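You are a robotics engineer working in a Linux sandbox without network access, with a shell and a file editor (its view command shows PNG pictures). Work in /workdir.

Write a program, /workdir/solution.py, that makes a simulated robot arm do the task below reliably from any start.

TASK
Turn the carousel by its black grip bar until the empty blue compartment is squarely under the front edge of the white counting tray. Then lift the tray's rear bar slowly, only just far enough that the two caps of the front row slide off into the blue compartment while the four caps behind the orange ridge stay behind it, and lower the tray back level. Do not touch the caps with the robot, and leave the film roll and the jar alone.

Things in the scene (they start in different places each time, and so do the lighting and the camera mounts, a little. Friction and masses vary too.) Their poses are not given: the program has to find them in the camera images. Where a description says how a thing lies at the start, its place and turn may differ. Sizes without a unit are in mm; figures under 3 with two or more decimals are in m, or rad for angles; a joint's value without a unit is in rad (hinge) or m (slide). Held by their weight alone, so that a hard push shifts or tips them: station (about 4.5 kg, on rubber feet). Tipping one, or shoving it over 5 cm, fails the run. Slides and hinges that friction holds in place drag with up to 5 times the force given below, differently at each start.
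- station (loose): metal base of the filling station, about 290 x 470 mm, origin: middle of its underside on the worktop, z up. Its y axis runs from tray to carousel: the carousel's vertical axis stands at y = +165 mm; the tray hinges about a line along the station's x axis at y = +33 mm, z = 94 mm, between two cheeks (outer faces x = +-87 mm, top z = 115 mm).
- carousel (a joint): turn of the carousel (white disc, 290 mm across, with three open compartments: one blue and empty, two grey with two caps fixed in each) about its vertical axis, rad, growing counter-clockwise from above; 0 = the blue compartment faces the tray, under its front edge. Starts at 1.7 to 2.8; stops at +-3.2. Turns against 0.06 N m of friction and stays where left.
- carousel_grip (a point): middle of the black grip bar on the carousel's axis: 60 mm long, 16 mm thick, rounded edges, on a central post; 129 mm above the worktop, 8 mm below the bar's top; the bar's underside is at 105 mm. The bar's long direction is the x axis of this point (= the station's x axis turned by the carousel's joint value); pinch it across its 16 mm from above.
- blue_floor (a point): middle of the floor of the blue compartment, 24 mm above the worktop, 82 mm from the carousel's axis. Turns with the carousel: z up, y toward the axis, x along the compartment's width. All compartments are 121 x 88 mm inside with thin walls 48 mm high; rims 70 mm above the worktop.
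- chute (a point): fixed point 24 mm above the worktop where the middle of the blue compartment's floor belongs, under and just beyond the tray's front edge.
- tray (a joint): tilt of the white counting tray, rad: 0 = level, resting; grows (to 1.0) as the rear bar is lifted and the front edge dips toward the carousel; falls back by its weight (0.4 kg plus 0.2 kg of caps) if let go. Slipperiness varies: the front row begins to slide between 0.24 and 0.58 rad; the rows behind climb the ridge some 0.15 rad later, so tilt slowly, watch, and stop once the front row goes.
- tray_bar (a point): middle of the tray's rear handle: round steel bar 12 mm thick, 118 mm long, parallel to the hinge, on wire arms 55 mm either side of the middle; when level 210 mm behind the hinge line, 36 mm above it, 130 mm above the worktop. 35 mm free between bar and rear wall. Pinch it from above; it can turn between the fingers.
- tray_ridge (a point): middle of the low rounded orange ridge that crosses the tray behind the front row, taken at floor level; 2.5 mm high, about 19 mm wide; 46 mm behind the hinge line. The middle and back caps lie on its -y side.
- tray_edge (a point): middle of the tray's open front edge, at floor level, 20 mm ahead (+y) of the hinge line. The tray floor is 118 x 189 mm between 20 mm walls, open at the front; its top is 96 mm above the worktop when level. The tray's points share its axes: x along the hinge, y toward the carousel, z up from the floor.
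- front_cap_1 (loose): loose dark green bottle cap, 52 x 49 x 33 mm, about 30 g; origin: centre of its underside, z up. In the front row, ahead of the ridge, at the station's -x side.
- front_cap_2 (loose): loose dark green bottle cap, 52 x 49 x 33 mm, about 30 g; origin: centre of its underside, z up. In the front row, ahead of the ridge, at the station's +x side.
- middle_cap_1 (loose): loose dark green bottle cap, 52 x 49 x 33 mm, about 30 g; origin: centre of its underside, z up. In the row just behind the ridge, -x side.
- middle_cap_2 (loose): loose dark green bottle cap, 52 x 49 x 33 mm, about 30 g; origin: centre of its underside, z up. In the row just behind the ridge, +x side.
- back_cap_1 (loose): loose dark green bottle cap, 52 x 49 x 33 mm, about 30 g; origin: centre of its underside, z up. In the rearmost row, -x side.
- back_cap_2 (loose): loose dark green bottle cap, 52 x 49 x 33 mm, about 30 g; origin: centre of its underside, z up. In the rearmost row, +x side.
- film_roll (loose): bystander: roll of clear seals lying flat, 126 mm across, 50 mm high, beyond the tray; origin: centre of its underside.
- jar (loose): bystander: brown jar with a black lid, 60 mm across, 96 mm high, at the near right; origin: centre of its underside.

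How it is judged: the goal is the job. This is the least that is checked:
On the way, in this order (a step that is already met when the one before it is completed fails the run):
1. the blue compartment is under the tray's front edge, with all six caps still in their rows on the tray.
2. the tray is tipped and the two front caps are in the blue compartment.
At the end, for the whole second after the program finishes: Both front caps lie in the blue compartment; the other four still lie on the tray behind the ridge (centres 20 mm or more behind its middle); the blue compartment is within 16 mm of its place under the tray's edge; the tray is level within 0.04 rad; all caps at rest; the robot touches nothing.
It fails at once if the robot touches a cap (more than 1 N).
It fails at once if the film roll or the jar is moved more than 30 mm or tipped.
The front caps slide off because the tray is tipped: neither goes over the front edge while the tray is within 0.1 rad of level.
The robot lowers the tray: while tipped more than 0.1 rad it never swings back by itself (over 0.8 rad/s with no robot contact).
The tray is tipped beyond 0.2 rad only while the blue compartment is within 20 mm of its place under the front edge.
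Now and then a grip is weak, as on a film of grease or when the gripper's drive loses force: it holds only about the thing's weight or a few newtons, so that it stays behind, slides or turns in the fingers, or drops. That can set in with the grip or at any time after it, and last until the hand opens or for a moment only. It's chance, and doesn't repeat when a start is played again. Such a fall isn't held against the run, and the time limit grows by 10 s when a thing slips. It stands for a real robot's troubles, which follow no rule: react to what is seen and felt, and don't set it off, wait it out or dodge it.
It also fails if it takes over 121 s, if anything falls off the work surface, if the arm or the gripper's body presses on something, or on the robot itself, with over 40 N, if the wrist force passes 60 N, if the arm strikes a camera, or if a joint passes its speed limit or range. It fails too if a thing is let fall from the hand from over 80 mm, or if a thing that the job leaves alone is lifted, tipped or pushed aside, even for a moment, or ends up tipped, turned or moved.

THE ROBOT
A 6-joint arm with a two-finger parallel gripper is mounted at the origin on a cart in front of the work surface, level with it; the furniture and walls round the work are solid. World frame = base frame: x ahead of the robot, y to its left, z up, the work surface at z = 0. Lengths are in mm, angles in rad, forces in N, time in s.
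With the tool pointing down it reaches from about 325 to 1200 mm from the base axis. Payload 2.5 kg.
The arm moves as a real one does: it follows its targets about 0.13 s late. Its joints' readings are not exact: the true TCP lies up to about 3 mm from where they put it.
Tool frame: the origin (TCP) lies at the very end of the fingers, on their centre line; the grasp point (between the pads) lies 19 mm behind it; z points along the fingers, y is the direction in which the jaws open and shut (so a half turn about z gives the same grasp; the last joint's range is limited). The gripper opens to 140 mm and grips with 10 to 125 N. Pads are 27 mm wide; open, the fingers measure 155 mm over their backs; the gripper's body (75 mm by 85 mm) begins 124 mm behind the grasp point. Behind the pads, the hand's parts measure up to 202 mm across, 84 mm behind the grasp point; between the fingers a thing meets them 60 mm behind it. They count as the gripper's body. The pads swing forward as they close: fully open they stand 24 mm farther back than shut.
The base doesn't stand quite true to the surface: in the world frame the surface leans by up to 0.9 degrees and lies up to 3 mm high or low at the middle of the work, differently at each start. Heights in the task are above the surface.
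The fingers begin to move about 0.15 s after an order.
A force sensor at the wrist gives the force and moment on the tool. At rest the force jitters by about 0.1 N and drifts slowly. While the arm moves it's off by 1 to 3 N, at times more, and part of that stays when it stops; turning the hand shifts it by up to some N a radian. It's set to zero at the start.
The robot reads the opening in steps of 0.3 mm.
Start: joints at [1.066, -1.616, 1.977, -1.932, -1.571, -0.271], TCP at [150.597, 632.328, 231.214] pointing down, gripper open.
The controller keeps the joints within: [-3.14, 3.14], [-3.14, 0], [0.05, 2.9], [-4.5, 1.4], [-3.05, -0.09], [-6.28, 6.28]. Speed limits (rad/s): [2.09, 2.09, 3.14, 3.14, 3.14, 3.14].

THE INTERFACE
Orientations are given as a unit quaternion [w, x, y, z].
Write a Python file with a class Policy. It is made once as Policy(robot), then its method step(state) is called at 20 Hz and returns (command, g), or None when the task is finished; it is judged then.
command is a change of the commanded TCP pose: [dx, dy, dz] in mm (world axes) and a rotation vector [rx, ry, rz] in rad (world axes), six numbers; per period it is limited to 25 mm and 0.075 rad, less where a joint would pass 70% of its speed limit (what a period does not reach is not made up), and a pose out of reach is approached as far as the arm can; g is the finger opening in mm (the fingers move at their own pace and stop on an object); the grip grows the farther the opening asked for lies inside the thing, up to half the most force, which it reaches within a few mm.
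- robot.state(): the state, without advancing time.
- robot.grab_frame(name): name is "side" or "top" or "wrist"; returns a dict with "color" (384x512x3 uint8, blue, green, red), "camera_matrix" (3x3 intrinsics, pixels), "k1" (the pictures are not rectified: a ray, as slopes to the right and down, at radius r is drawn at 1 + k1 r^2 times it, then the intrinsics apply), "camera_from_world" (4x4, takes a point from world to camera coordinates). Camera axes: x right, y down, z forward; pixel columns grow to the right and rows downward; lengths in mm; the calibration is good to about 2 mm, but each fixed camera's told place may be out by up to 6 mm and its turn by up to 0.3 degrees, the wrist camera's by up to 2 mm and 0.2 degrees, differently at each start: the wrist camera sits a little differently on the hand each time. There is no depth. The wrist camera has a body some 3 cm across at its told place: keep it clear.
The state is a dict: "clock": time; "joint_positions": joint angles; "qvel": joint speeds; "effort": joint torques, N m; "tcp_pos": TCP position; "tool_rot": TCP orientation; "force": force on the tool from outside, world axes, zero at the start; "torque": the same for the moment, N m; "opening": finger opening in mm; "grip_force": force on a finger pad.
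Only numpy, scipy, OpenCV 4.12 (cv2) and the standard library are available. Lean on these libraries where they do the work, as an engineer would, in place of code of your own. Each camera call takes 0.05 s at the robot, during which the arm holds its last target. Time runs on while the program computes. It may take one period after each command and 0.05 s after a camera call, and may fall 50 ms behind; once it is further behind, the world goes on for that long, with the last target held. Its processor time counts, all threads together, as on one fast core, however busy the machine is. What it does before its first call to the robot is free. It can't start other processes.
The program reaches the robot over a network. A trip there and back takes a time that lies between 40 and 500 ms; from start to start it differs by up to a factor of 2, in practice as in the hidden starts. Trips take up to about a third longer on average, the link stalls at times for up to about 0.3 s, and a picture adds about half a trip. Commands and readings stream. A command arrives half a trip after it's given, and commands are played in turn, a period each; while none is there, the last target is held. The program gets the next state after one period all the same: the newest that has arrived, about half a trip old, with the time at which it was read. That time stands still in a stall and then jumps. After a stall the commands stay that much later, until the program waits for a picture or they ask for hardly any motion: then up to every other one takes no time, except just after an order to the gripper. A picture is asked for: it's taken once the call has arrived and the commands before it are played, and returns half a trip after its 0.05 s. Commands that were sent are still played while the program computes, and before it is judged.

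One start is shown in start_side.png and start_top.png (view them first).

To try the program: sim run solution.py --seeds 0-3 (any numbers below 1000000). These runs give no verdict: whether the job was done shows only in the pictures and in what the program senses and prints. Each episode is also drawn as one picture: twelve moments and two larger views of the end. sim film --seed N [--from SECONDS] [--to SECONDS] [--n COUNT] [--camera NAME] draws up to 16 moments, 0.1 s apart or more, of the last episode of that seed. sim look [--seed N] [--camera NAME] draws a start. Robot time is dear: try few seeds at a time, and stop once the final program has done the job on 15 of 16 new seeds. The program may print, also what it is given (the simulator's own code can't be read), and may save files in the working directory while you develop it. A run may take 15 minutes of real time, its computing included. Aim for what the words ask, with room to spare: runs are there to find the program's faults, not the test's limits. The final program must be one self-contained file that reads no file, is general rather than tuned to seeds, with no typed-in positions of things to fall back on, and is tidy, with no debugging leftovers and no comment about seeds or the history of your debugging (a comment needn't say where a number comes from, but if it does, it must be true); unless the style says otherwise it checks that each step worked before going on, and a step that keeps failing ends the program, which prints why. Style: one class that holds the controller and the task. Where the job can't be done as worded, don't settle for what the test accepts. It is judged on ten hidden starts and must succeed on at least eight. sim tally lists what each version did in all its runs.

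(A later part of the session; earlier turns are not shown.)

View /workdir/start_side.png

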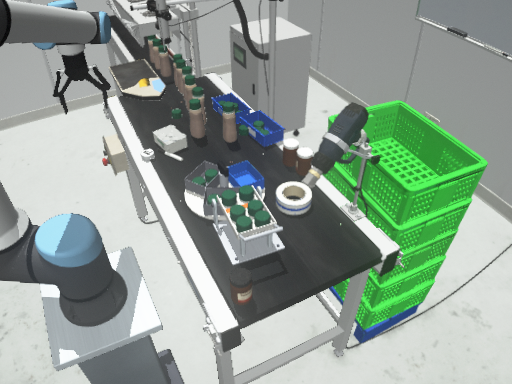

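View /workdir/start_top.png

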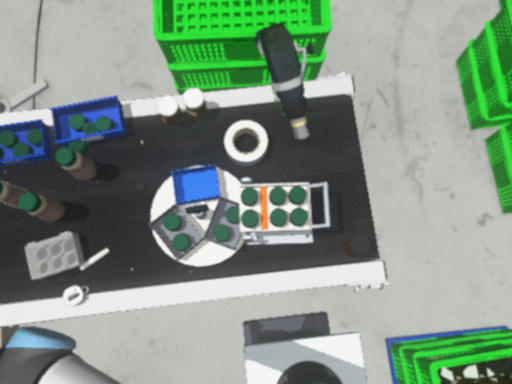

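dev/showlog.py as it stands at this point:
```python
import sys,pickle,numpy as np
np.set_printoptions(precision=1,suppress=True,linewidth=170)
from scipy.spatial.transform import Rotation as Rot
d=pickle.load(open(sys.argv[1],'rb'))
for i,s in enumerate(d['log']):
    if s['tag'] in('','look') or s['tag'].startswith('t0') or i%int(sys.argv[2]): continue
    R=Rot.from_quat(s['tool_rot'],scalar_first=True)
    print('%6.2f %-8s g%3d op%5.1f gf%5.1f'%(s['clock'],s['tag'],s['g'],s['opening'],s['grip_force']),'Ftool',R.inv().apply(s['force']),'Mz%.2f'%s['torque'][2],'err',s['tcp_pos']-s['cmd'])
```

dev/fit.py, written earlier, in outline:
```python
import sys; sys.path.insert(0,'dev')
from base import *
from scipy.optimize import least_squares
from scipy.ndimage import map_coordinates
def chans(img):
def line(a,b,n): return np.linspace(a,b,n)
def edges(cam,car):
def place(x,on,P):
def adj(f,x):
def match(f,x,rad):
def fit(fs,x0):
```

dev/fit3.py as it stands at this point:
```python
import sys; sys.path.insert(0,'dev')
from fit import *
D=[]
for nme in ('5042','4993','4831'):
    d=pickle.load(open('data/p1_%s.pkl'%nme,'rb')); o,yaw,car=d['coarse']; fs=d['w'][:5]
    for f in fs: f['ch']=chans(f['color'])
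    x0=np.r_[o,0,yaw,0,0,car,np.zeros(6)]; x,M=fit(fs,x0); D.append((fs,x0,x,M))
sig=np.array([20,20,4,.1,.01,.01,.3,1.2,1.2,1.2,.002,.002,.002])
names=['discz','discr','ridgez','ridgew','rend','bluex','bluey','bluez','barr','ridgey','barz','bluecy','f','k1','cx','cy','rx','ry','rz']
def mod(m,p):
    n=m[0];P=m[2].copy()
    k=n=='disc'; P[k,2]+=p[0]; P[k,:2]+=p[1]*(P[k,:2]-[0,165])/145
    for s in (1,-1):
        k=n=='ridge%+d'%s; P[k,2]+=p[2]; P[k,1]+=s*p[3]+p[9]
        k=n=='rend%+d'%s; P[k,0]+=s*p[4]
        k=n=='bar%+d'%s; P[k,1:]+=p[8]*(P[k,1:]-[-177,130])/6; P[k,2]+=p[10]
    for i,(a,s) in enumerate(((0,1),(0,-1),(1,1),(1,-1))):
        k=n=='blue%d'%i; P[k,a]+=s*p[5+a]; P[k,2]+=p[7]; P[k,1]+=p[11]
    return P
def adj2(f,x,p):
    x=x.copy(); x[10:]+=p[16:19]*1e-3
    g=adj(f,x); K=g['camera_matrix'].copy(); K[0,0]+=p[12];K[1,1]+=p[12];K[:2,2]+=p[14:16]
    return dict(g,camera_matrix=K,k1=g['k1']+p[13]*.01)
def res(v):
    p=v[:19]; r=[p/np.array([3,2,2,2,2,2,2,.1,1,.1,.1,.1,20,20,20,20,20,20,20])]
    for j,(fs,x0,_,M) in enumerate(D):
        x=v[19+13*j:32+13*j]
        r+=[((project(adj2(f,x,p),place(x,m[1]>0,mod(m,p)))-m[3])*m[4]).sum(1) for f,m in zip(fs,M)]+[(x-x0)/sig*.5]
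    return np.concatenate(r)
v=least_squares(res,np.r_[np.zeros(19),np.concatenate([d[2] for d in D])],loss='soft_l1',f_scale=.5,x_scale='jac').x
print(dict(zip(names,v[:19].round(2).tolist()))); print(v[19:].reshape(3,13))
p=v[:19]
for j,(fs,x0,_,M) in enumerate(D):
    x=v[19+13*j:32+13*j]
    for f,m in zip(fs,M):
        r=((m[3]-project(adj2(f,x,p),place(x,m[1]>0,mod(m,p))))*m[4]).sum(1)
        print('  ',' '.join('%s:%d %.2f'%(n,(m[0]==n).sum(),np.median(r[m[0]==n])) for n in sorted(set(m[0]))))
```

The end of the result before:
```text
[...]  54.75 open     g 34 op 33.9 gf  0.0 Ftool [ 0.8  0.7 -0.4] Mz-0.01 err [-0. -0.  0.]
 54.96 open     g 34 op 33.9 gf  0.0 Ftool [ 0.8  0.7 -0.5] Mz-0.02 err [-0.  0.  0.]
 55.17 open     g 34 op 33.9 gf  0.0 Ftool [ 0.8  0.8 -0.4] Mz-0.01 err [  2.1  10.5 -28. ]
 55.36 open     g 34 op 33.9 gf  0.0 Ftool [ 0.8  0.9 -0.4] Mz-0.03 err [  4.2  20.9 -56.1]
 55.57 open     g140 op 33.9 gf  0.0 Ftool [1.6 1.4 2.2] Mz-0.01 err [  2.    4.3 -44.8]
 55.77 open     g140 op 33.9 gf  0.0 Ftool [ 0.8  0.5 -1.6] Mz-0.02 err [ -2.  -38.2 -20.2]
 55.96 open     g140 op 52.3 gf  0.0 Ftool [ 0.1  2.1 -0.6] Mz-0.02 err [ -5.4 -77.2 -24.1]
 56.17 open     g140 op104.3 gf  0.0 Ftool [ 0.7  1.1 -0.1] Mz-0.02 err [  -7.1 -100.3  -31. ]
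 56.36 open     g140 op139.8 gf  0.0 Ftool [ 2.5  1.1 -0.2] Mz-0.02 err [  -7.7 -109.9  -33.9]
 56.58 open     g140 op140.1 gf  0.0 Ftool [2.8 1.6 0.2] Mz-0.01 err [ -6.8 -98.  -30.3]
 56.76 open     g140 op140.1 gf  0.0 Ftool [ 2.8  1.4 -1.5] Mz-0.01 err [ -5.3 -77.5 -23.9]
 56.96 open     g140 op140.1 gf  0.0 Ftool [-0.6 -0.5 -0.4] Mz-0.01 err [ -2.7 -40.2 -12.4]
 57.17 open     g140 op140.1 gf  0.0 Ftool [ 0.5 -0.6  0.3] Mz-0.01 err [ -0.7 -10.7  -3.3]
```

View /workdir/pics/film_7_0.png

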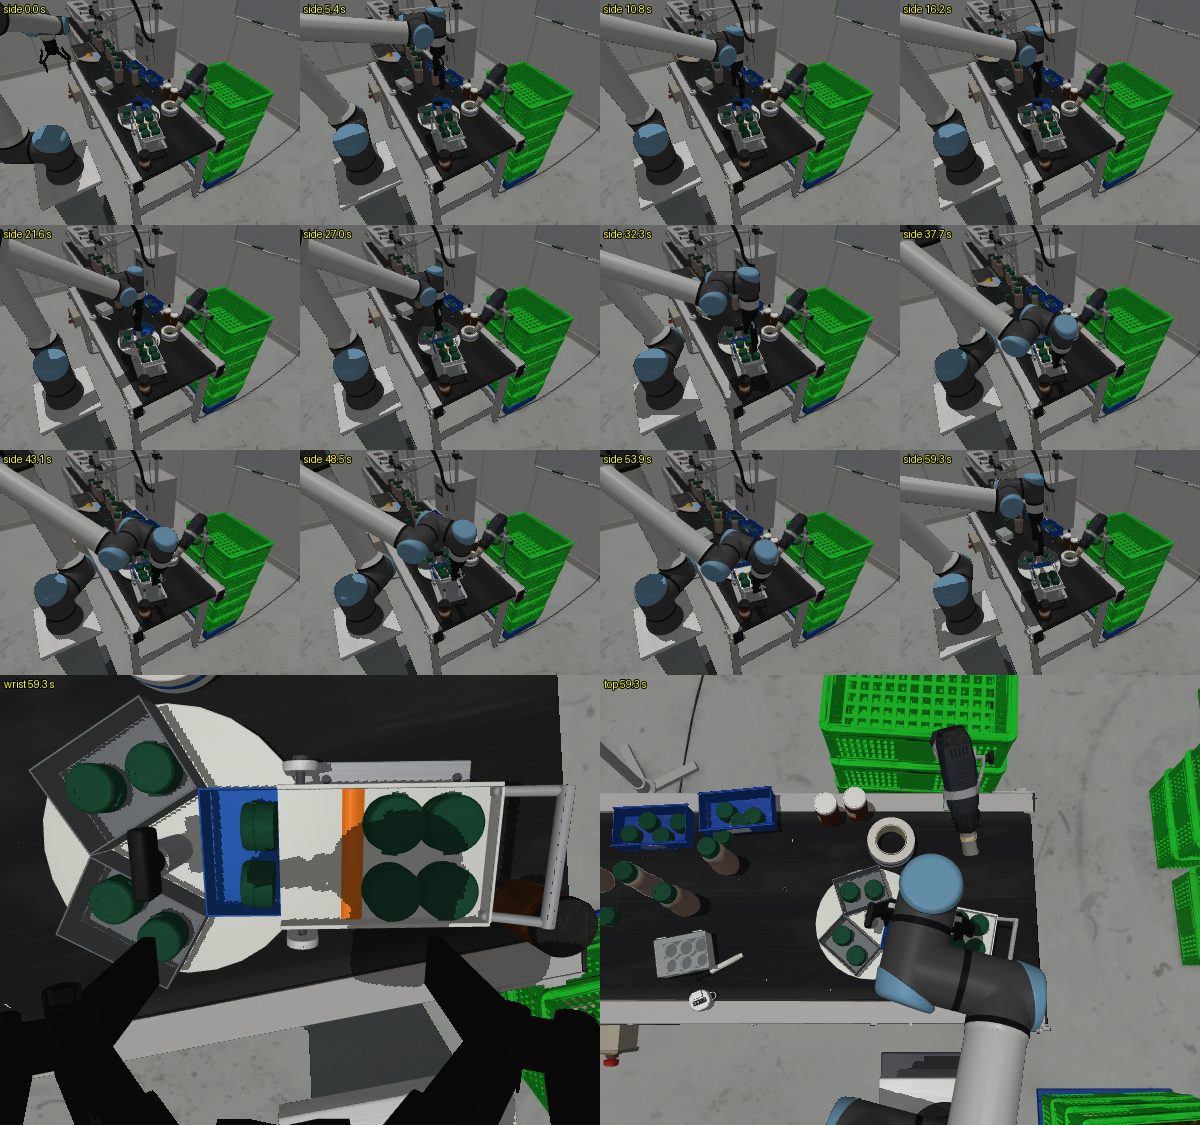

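```bash
cd /workdir; python3 dev/showlog.py data/p2_4993.pkl 10 | head -32; cat > dev/fit4.py <<'E'
import sys; sys.path.insert(0,'dev')
from fit import *
D=[]
for nme in ('5042','4993'):
    d=pickle.load(open('data/p2_%s.pkl'%nme,'rb')); fs=d['w'][:4]
    if 1: fs+=pickle.load(open('data/p1_%s.pkl'%nme,'rb'))['w'][:5]
    for f in fs: f['ch']=chans(f['color'])
    x=d['x1']; x0=x.copy(); x0[7:]=0; x0[2]=0;x0[4:6]=0; M=[match(f,x,4) for f in fs]; D.append((fs,x0,x,M))
src=open('dev/fit3.py').read(); src=src[src.index('sig=np'):].replace('reshape(3,13)','reshape(2,13)')
exec(src)
E
python3 dev/fit4.py
```

```bash
cd /workdir; python3 -c "
import cv2,numpy as np,pickle
d=pickle.load(open('data/p2_5042.pkl','rb'));e=pickle.load(open('data/p2_4993.pkl','rb'))
c=[d['w'][3]['color'],d['w'][4]['color'],d['w'][5]['color'],d['t'][0][3]['color']]
c=[cv2.resize(i,None,fx=1.5,fy=1.5,interpolation=cv2.INTER_CUBIC) for i in c]
t=[cv2.resize(k['t'][i][2]['color'][140:284,170:362],None,fx=2,fy=2,interpolation=cv2.INTER_CUBIC) for k in (d,e) for i in (0,-3,-2,-1)]
cv2.imwrite('dev/m.png',np.vstack([np.hstack(c[:2]),np.hstack(c[2:]),np.hstack(t[:4]),np.hstack(t[4:])]))"
```

View /workdir/dev/m.png

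```text
 13.88 preclose g 44 op140.1 gf  0.0 Ftool [-0.1  0.5 -0.2] Mz-0.01 err [ 0. -0.  0.]
 14.38 preclose g 44 op 46.9 gf  0.0 Ftool [0.1 0.4 0.1] Mz-0.01 err [ 0. -0.  0.]
 14.88 preclose g 44 op 43.9 gf  0.0 Ftool [0.1 0.6 0. ] Mz-0.01 err [-1.1  1.3 16.3]
 15.39 preclose g 44 op 43.9 gf  0.0 Ftool [-0.2  0.7 -0.8] Mz-0.00 err [-2.8  3.5 43.1]
 15.88 down     g 44 op 43.9 gf  0.0 Ftool [0.3 0.3 0. ] Mz-0.01 err [-1.   1.2 14.5]
 16.38 down     g 44 op 43.9 gf  0.0 Ftool [ 0.2  0.6 -0.1] Mz-0.01 err [-0. -0.  0.]
 16.88 close    g 13 op 43.9 gf  0.0 Ftool [ 0.1  0.4 -0. ] Mz-0.00 err [ 0. -0. -0.]
 17.38 close    g 13 op 14.6 gf 46.0 Ftool [  1.7  -7.2 -11.4] Mz0.17 err [ 0.1 -0.1  0.3]
 17.87 close    g 13 op 14.6 gf 46.0 Ftool [  1.5  -7.3 -11.5] Mz0.17 err [ 0.1 -0.1  0.3]
 18.88 turn     g 13 op 14.6 gf 46.0 Ftool [  1.5  -7.4 -11.4] Mz0.16 err [ 0.1 -0.1  0.3]
 19.38 turn     g 13 op 14.6 gf 45.9 Ftool [  0.8  -8.7 -12.3] Mz0.29 err [ 0.  -0.1  0.3]
 19.88 turn     g 13 op 14.6 gf 46.1 Ftool [ -0.5 -11.8 -15.2] Mz0.31 err [-0.1 -0.2  0.3]
 20.38 turn     g 13 op 14.6 gf 46.3 Ftool [ -4.2 -17.1 -20.3] Mz0.34 err [-0.3 -0.3  0.3]
 20.88 turn     g 13 op 14.6 gf 46.8 Ftool [-11.2 -23.  -26.3] Mz0.38 err [-0.6 -0.3  0.3]
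 21.38 turn     g 13 op 14.6 gf 47.4 Ftool [-19.6 -25.3 -32.5] Mz0.40 err [-0.9 -0.3  0.2]
 21.87 turn     g 13 op 14.6 gf 46.7 Ftool [-20.3 -18.8 -29.1] Mz0.36 err [-0.8 -0.   0.3]
 22.38 turn     g 13 op 14.6 gf 47.8 Ftool [-24.5 -17.1 -30.3] Mz0.33 err [-1.   0.2  0.3]
 22.87 turn     g 13 op 14.6 gf 48.5 Ftool [-27.9 -15.3 -31.7] Mz0.32 err [-1.2  0.5  0.2]
 23.38 turn     g 13 op 14.6 gf 47.4 Ftool [-23.5 -12.2 -25.1] Mz0.28 err [-1.   0.7  0.3]
 23.88 turned   g 13 op 14.6 gf 47.1 Ftool [-23.5 -11.6 -23.7] Mz0.27 err [-1.   0.8  0.3]
 24.35 turned   g 13 op 14.6 gf 47.1 Ftool [-23.7 -11.3 -24. ] Mz0.27 err [-0.9  0.8  0.3]
 24.88 open     g 44 op 14.6 gf 47.1 Ftool [-23.8 -11.4 -23.6] Mz0.27 err [-0.9  0.8  0.3]
 25.37 open     g 44 op 43.9 gf  0.0 Ftool [-0.7 -0.1 -0.1] Mz0.00 err [ 0. -0.  0.]
 31.89 down     g 34 op 33.9 gf  0.0 Ftool [-0.2  0.1  0.6] Mz0.01 err [ 1.3 -6.2 17. ]
 32.39 down     g 34 op 33.9 gf  0.0 Ftool [-0.5  0.1  0.1] Mz0.01 err [-0.  -0.   0.1]
 32.88 close    g 10 op 33.9 gf  0.0 Ftool [-0.7 -0.  -0.1] Mz0.01 err [-0.  0.  0.]
 33.38 close    g 10 op 10.8 gf 19.2 Ftool [-2.4  8.4 -2.8] Mz0.40 err [ 0.3 -0.8  0.2]
 33.87 close    g 10 op 10.8 gf 19.3 Ftool [-2.3  8.5 -2.6] Mz0.39 err [ 0.3 -0.8  0.2]
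 35.33 lift     g 10 op 10.8 gf 19.3 Ftool [-2.4  8.5 -2.7] Mz0.39 err [ 0.3 -1.4 -3.2]
 35.83 lift     g 10 op 10.8 gf 19.2 Ftool [-1.9  8.5 -1.7] Mz0.38 err [ 0.5 -2.4 -7.5]
 36.33 lift     g 10 op 10.8 gf 19.2 Ftool [-2.1  9.3 -2.1] Mz0.40 err [ 0.5 -2.7 -7.5]
 36.83 lift     g 10 op 10.8 gf 19.2 Ftool [-2.8  9.7 -2.6] Mz0.42 err [ 0.6 -3.  -7.3]
{'discz': -2.97, 'discr': -0.0, 'ridgez': -2.13, 'ridgew': -0.03, 'rend': 0.06, 'bluex': -0.33, 'bluey': 0.21, 'bluez': -0.38, 'barr': -0.09, 'ridgey': -0.1, 'barz': 0.11, 'bluecy': -0.42, 'f': -0.78, 'k1': -0.81, 'cx': 0.05, 'cy': -4.11, 'rx': -6.6, 'ry': 3.32, 'rz': -9.07}
[[501.024  18.007   6.287  -0.193   0.011  -0.005   2.599  -0.482   1.677  -0.075   0.     -0.001  -0.   ]
 [503.129 140.242   5.04    0.181   0.003   0.005   2.046  -2.748   1.285  -0.075  -0.      0.001   0.   ]]
   blue0:16 -0.10 blue3:16 0.06 disc:47 0.16 rend-1:4 0.01 ridge+1:16 -0.06 ridge-1:16 -0.10
   bar+1:16 -0.10 bar-1:16 0.21 disc:18 -0.10 rend+1:4 -0.24 rend-1:4 0.28 ridge+1:16 -0.06 ridge-1:16 0.28
   blue0:16 0.08 blue2:16 -0.12 blue3:16 -0.01 disc:44 -0.02 rend-1:4 -0.05 ridge+1:7 0.16 ridge-1:16 -0.07
   blue1:15 -0.51 blue3:13 -0.06 disc:46 -0.05 rend+1:3 0.85 ridge+1:1 -2.48 ridge-1:9 0.11
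   bar+1:10 -0.40 blue0:16 -0.13 blue3:16 0.07 disc:45 -0.01 rend-1:4 -0.12 ridge+1:16 0.11 ridge-1:16 0.00
   blue0:16 0.13 blue2:16 -0.18 blue3:16 0.07 disc:45 -0.06 rend-1:4 -0.01 ridge+1:7 0.20 ridge-1:16 -0.17
   bar+1:16 0.19 bar-1:16 0.12 blue0:7 -0.73 disc:31 -0.01 rend-1:4 0.13 ridge+1:16 0.23 ridge-1:16 -0.07
   bar+1:16 0.09 bar-1:16 -0.06 disc:11 0.33 rend-1:4 -0.02 ridge+1:16 -0.12 ridge-1:11 0.18
   bar+1:16 -0.03 bar-1:16 0.24 disc:2 1.59 ridge+1:15 -0.02 ridge-1:5 0.05
   blue0:16 -0.11 blue2:16 0.19 blue3:16 0.00 disc:42 -0.00 rend-1:4 -0.08 ridge+1:16 -0.01 ridge-1:16 -0.12
   bar+1:16 -0.46 bar-1:16 0.19 disc:12 0.25 rend+1:4 -0.21 rend-1:4 0.10 ridge+1:16 0.02 ridge-1:16 0.24
   blue0:16 0.50 blue1:16 0.15 blue2:16 -0.05 blue3:16 0.06 disc:42 -0.15 rend-1:4 0.07 ridge+1:7 0.20 ridge-1:16 -0.07
   blue1:15 -0.45 blue3:12 -0.28 disc:38 -0.16 rend+1:4 0.51 rend-1:4 -0.30 ridge+1:3 -0.16 ridge-1:11 0.27
   bar+1:5 -0.56 blue0:16 -0.28 blue2:16 0.26 blue3:16 -0.16 disc:39 0.03 rend-1:4 0.04 ridge+1:16 0.09 ridge-1:16 -0.03
   blue0:16 0.55 blue1:16 0.17 blue2:16 -0.08 blue3:16 0.03 disc:42 -0.03 rend-1:4 0.10 ridge+1:7 0.16 ridge-1:16 -0.05
   bar+1:16 0.23 bar-1:16 -0.08 blue0:8 -0.91 blue3:12 -0.01 disc:20 -0.05 rend-1:4 -0.10 ridge+1:16 0.22 ridge-1:16 -0.02
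   bar+1:16 -0.06 bar-1:16 -0.31 disc:9 0.28 rend-1:4 -0.02 ridge+1:16 0.04 ridge-1:13 0.26
   bar+1:16 0.01 bar-1:16 0.11 disc:2 2.46 rend-1:2 -1.36 ridge+1:16 -0.08 ridge-1:5 0.14
```

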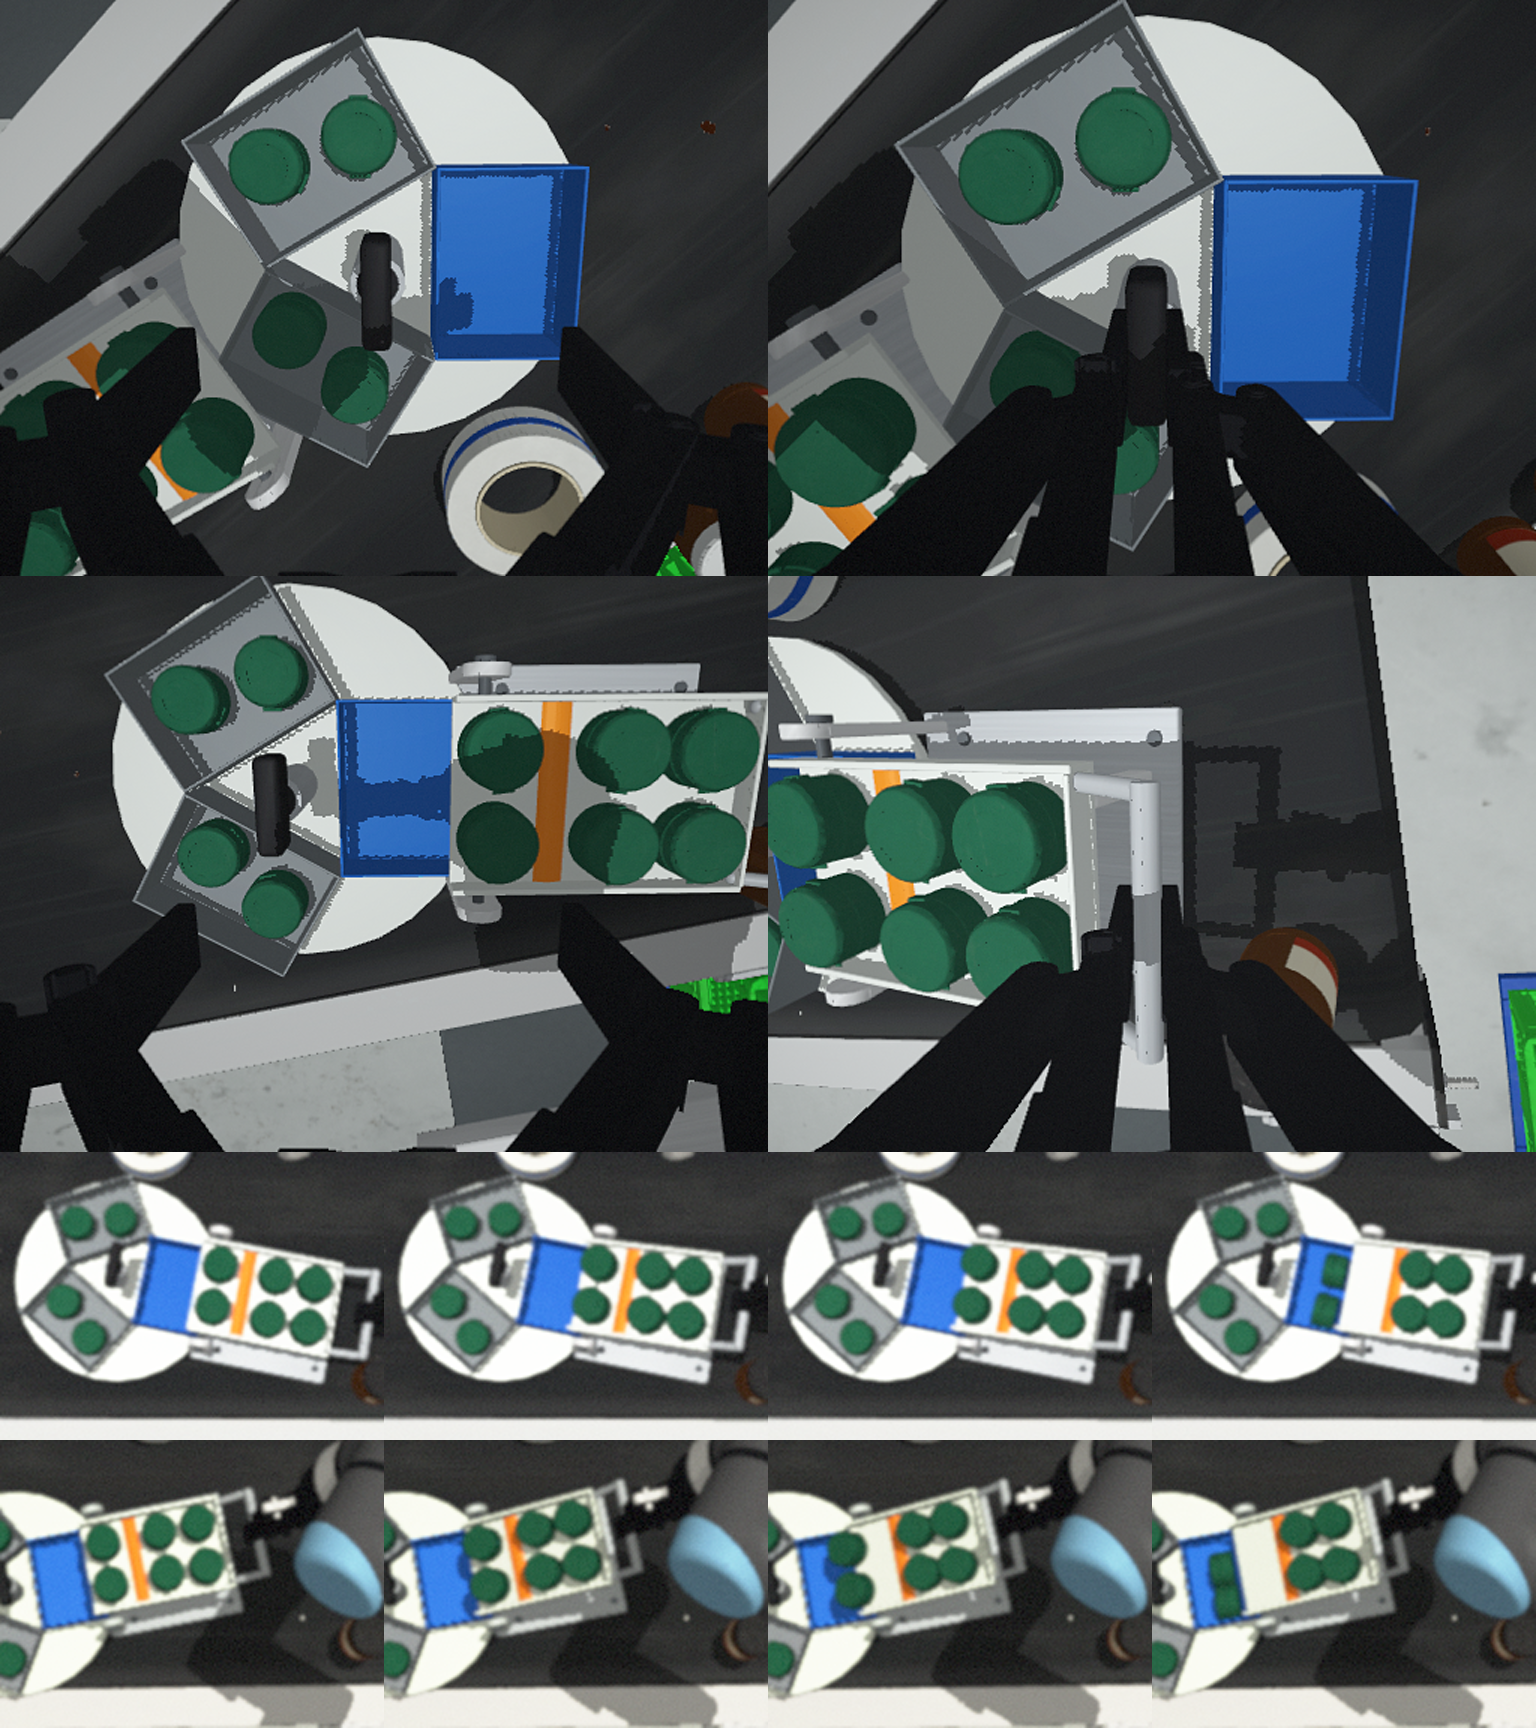

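```bash
cd /workdir; cat > dev/ov.py <<'E'
import sys; sys.path.insert(0,'dev')
from fit import *
rows=[]
for nme in ('5042','4993'):
    d=pickle.load(open('data/p2_%s.pkl'%nme,'rb')); x=d['x1']; row=[]
    for f in d['w'][2:5]:
        g=adj(f,x); c=project(g,place(x,np.array([True]),np.array([[0,0,129.]])))[0].astype(int)-50
        im=cv2.resize(f['color'][c[1]:c[1]+100,c[0]:c[0]+100],None,fx=6,fy=6,interpolation=cv2.INTER_CUBIC)
        im=(255*(im/255.)**.5).astype(np.uint8)
        for z,col in ((129,(0,0,255)),(105,(0,255,255))):
            u=project(g,place(x,np.ones(4,bool),np.array([[30,8,z],[-30,8,z],[-30,-8,z],[30,-8,z]],float)))
            cv2.polylines(im,[np.round((u-c+.5)*6).astype(np.int32)],True,col,1)
        row.append(im)
        if 'st' in f:
            R=quat(f['st']['tool_rot']);T=np.linalg.inv(f['camera_from_world']); print(R.inv().apply(T[:3,3]-f['st']['tcp_pos']),f['st']['joint_positions'],f['st']['qvel'])
    rows.append(np.hstack(row))
cv2.imwrite('dev/m.png',np.vstack(rows))
E
python3 dev/ov.py
```

View /workdir/dev/m.png

```text
[  82.47     4.893 -223.561] [ 0.01  -1.738  2.163 -1.995 -1.571  0.206] [ 0.003  0.001 -0.     0.001 -0.001 -0.   ]
[  82.471    4.897 -223.584] [ 0.01  -1.738  2.163 -1.995 -1.571 -2.393] [-0.    -0.001  0.001 -0.    -0.001 -0.   ]
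[  82.46     4.878 -223.585] [ 0.267 -1.746  2.168 -1.993 -1.571  0.084] [ 0.001 -0.    -0.    -0.    -0.002 -0.001]
[  82.466    4.901 -223.578] [ 0.267 -1.746  2.168 -1.994 -1.571 -1.999] [ 0.    -0.002  0.001  0.     0.001 -0.002]
```

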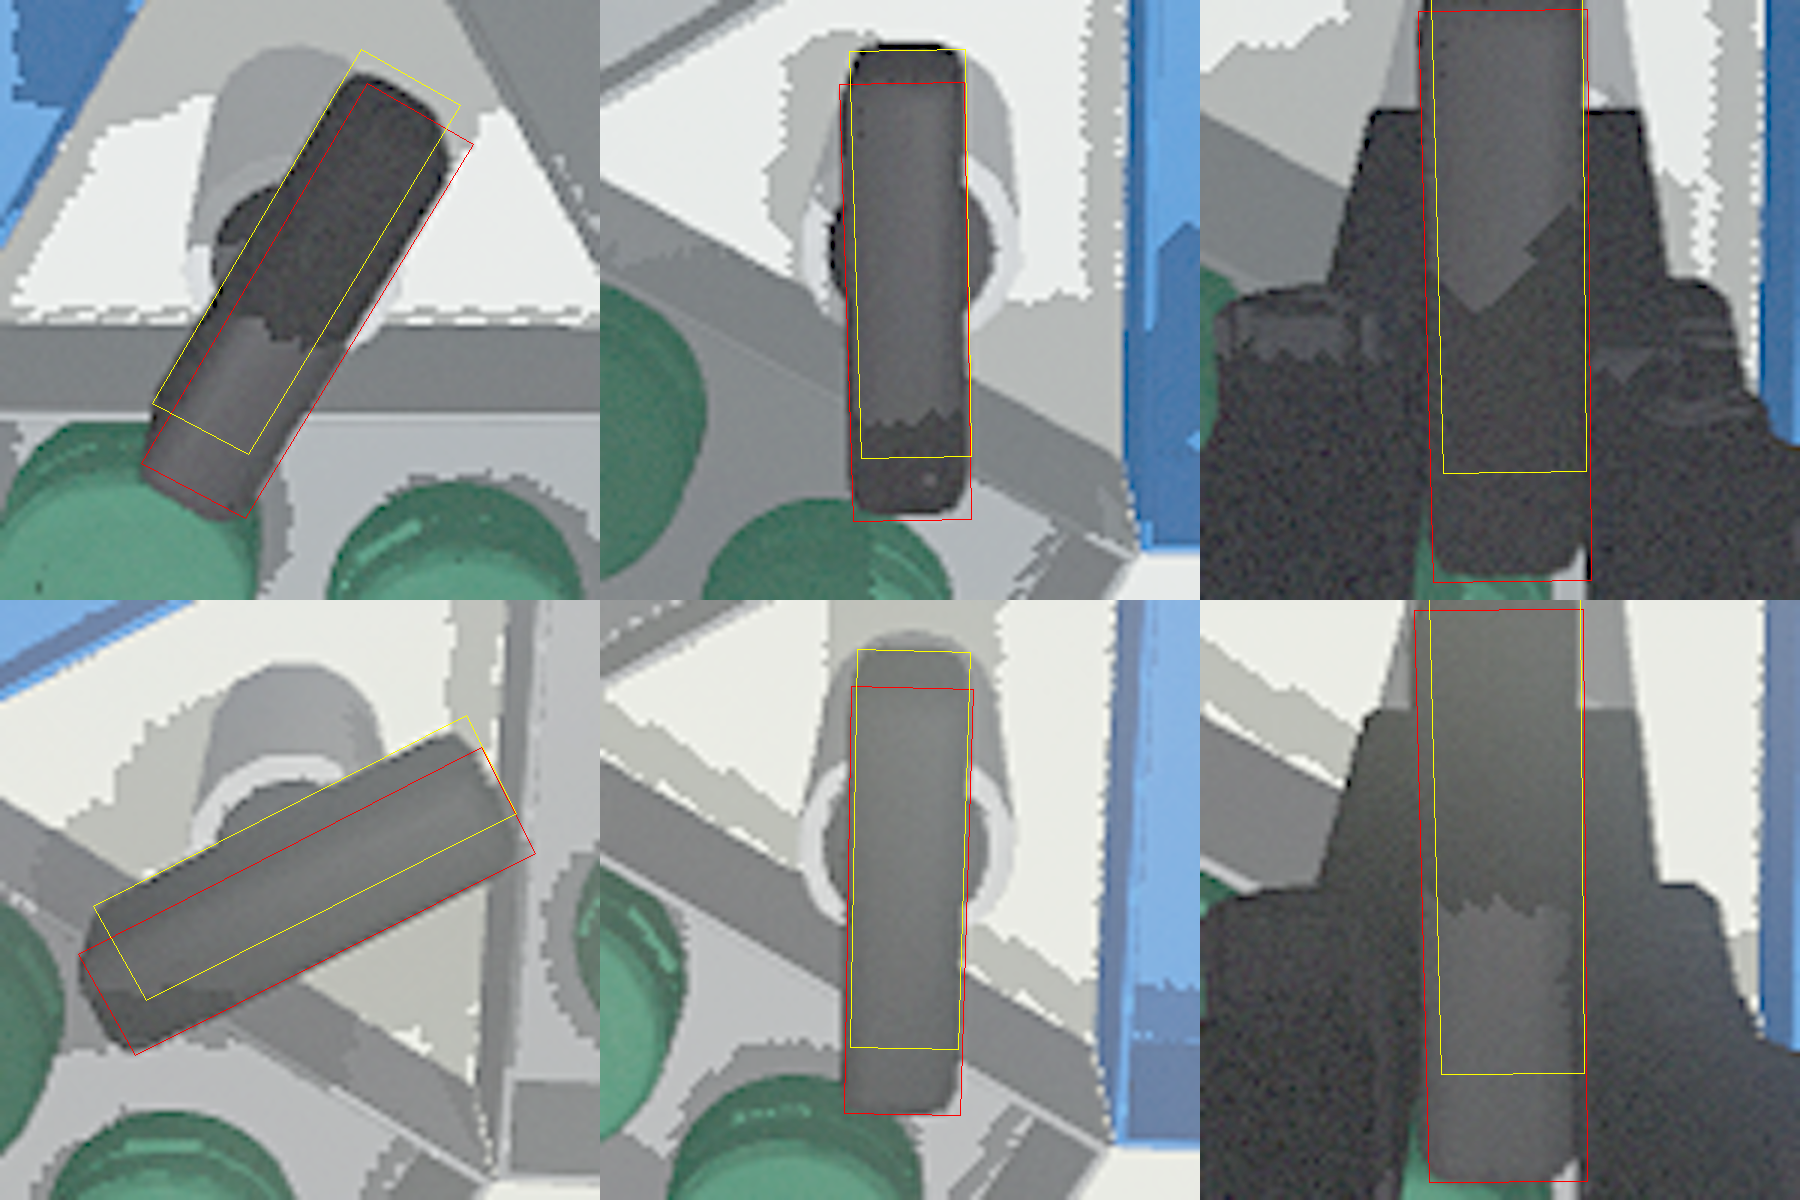

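```bash
cd /workdir; for s in $(seq 12 35); do sim look --seed $s --camera top >/dev/null; done; cat > dev/col.py <<'E'
import sys; sys.path.insert(0,'dev')
from fit import *
import glob
top=pickle.load(open('data/p2_5042.pkl','rb'))['top']
fl=sorted(glob.glob('pics/look_*.png'),key=lambda s:int(s[10:-4]))[5:]
T=[]
for n in fl:
    im=cv2.imread(n); f=dict(top,color=im); e,o,yaw,car=coarse(f)
    W=lambda P: rz(yaw).apply(P)+np.r_[o,0]
    def col(P):
        u=np.round(project(f,W(P))).astype(int); c=im[u[:,1],u[:,0]].astype(float); return c
    c=col([[x+i,22+j,125] for x in(-28,28) for i in (-8,0,8) for j in (-8,0,8)]); b,g,r=c.T; s=c.sum(1)+30
    gr=(g-np.maximum(r,b))/s
    c2=col([[x,-13,97] for x in range(-45,46,10)]); org=(c2[:,2]-c2[:,0])/(c2.sum(1)+30)
    c3=col(rz(car).apply([[x,y,60] for x in(-40,0,40) for y in (-60,-82,-100)])+[0,165,0]); bl=(c3[:,0]-c3[:,2])/(c3.sum(1)+30)
    print(n,'%.0f'%e,o.round(),'%.2f %.2f'%(yaw,car),'green %.2f %.2f'%(gr.min(),np.median(gr)),'or %.2f'%org.min(),'bl %.2f'%bl.min(),np.median(c,0))
    T.append(im[100:320,100:400])
cv2.imwrite('dev/m.png',np.vstack([np.hstack(T[12+k*6:18+k*6]) for k in range(4)]))
for nme in ('5042','4993'):
    d=pickle.load(open('data/p2_%s.pkl'%nme,'rb')); f=d['t'][0][3]; x=d['x2']
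    u=project(adj(f,x),place(x,np.zeros(2,bool),np.array([[59,-177,130.],[-59,-177,130]]))); print(u)
    print([ (v,int(f['color'][v,int(u[0,0]),1])) for v in range(int(u[0,1])-5,int(u[0,1])+5)]);print([ (v,int(f['color'][v,int(u[1,0]),1])) for v in range(int(u[1,1])-5,int(u[1,1])+8)])
E
python3 dev/col.py
```

View /workdir/dev/m.png

```text
pics/look_6.png 9 [504.  18.] -0.20 2.60 green 0.11 0.12 or 0.37 bl 0.39 [ 78. 108.  43.]
pics/look_7.png 10 [531. 162.] 0.20 2.09 green 0.12 0.14 or 0.40 bl 0.39 [ 71. 103.  39.]
pics/look_8.png 8 [501. 122.] -0.14 2.34 green 0.11 0.13 or 0.39 bl 0.35 [68.5 97.  37. ]
pics/look_9.png 10 [500. 102.] 0.01 1.80 green 0.11 0.12 or 0.39 bl 0.35 [ 71.5 100.   38. ]
pics/look_10.png 8 [472.  79.] -0.11 2.39 green 0.12 0.14 or 0.39 bl 0.39 [ 72. 105.  35.]
pics/look_11.png 14 [528.  75.] -0.06 1.74 green 0.11 0.13 or 0.37 bl 0.38 [ 72.  105.5  39. ]
pics/look_12.png 12 [542. 142.] -0.11 2.80 green 0.08 0.09 or 0.32 bl 0.36 [ 87.5 114.5  62. ]
pics/look_13.png 11 [535. 152.] -0.10 2.10 green 0.11 0.13 or 0.38 bl 0.39 [ 70.5 101.   36.5]
pics/look_14.png 10 [576. 165.] 0.21 2.67 green 0.11 0.14 or 0.39 bl 0.37 [67.5 99.5 36. ]
pics/look_15.png 14 [574. 117.] 0.03 2.51 green 0.12 0.14 or 0.33 bl 0.34 [ 73. 108.  39.]
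pics/look_16.png 8 [555. 143.] -0.03 2.26 green 0.07 0.08 or 0.36 bl 0.36 [76. 97. 61.]
pics/look_17.png 12 [552. 100.] -0.22 1.90 green 0.11 0.12 or 0.44 bl 0.41 [ 72.  101.5  40. ]
pics/look_18.png 9 [478. 139.] -0.14 2.08 green 0.11 0.13 or 0.38 bl 0.37 [67.5 97.5 34.5]
pics/look_19.png 9 [564. 154.] -0.09 1.82 green 0.08 0.09 or 0.35 bl 0.35 [ 77.5 102.   61. ]
pics/look_20.png 9 [566. 115.] 0.14 2.45 green 0.10 0.12 or 0.44 bl 0.42 [66. 92. 35.]
pics/look_21.png 8 [518.  64.] -0.24 2.38 green 0.09 0.10 or 0.29 bl 0.33 [ 83.5 113.   59.5]
pics/look_22.png 10 [483. 140.] -0.09 2.39 green 0.10 0.13 or 0.40 bl 0.41 [ 71.  102.5  37. ]
pics/look_23.png 9 [553. 118.] -0.04 1.97 green 0.10 0.11 or 0.37 bl 0.31 [ 78.5 109.5  63.5]
pics/look_24.png 11 [528. 167.] -0.23 2.78 green 0.11 0.13 or 0.37 bl 0.37 [ 72. 103.  40.]
pics/look_25.png 11 [538. 118.] -0.18 2.05 green 0.07 0.09 or 0.37 bl 0.36 [ 77.5 100.5  56.5]
pics/look_26.png 13 [579. 121.] 0.12 2.17 green 0.10 0.12 or 0.41 bl 0.37 [ 73.5 104.   42. ]
pics/look_27.png 11 [495.  72.] -0.18 2.41 green 0.08 0.09 or 0.35 bl 0.35 [ 80.  104.   55.5]
pics/look_28.png 8 [547. 126.] 0.03 2.19 green 0.11 0.13 or 0.34 bl 0.36 [ 70. 102.  37.]
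pics/look_29.png 8 [552. 135.] -0.09 2.40 green 0.12 0.13 or 0.45 bl 0.41 [ 73. 103.  39.]
pics/look_30.png 9 [545.  52.] -0.01 2.35 green 0.09 0.11 or 0.30 bl 0.33 [ 87.  117.5  56. ]
pics/look_31.png 13 [552. 153.] 0.01 1.71 green 0.08 0.10 or 0.36 bl 0.30 [ 83. 111.  61.]
pics/look_32.png 10 [540. 134.] 0.04 2.59 green 0.08 0.10 or 0.36 bl 0.36 [ 74.5 100.   51. ]
pics/look_33.png 10 [534. 136.] -0.04 2.71 green 0.12 0.13 or 0.41 bl 0.42 [ 70.5 102.   37. ]
pics/look_34.png 12 [541. 159.] -0.11 1.78 green 0.10 0.12 or 0.37 bl 0.40 [ 73.5 103.   36.5]
pics/look_35.png 13 [511. 176.] -0.11 1.84 green 0.11 0.13 or 0.43 bl 0.41 [68.  98.5 36.5]
pics/look_36.png 11 [519. 115.] 0.01 2.58 green 0.09 0.10 or 0.39 bl 0.36 [ 76.  102.5  52. ]
pics/look_37.png 8 [511.  62.] 0.06 2.45 green 0.11 0.13 or 0.31 bl 0.36 [ 71.  103.5  37. ]
pics/look_38.png 10 [550. 101.] -0.01 2.47 green 0.10 0.12 or 0.37 bl 0.41 [ 77.  108.   37.5]
pics/look_39.png 10 [511. 154.] -0.20 2.38 green 0.11 0.12 or 0.41 bl 0.43 [ 72.  101.5  36. ]
pics/look_40.png 11 [542. 109.] 0.09 2.25 green 0.08 0.09 or 0.35 bl 0.33 [ 79.5 105.   62. ]
pics/look_41.png 9 [530.  91.] 0.20 1.81 green 0.07 0.08 or 0.31 bl 0.34 [ 91. 117.  75.]
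[[251.852 136.387]
 [255.117 319.663]]
[(131, 146), (132, 145), (133, 143), (134, 143), (135, 135), (136, 119), (137, 112), (138, 191), (139, 201), (140, 200)]
[(314, 180), (315, 181), (316, 181), (317, 180), (318, 182), (319, 181), (320, 181), (321, 181), (322, 179), (323, 180), (324, 179), (325, 186), (326, 212)]
[[249.595 135.869]
 [253.166 319.245]]
[(130, 142), (131, 158), (132, 134), (133, 135), (134, 132), (135, 133), (136, 131), (137, 180), (138, 207), (139, 202)]
[(314, 127), (315, 126), (316, 127), (317, 126), (318, 125), (319, 125), (320, 125), (321, 125), (322, 126), (323, 127), (324, 122), (325, 72), (326, 31)]
```

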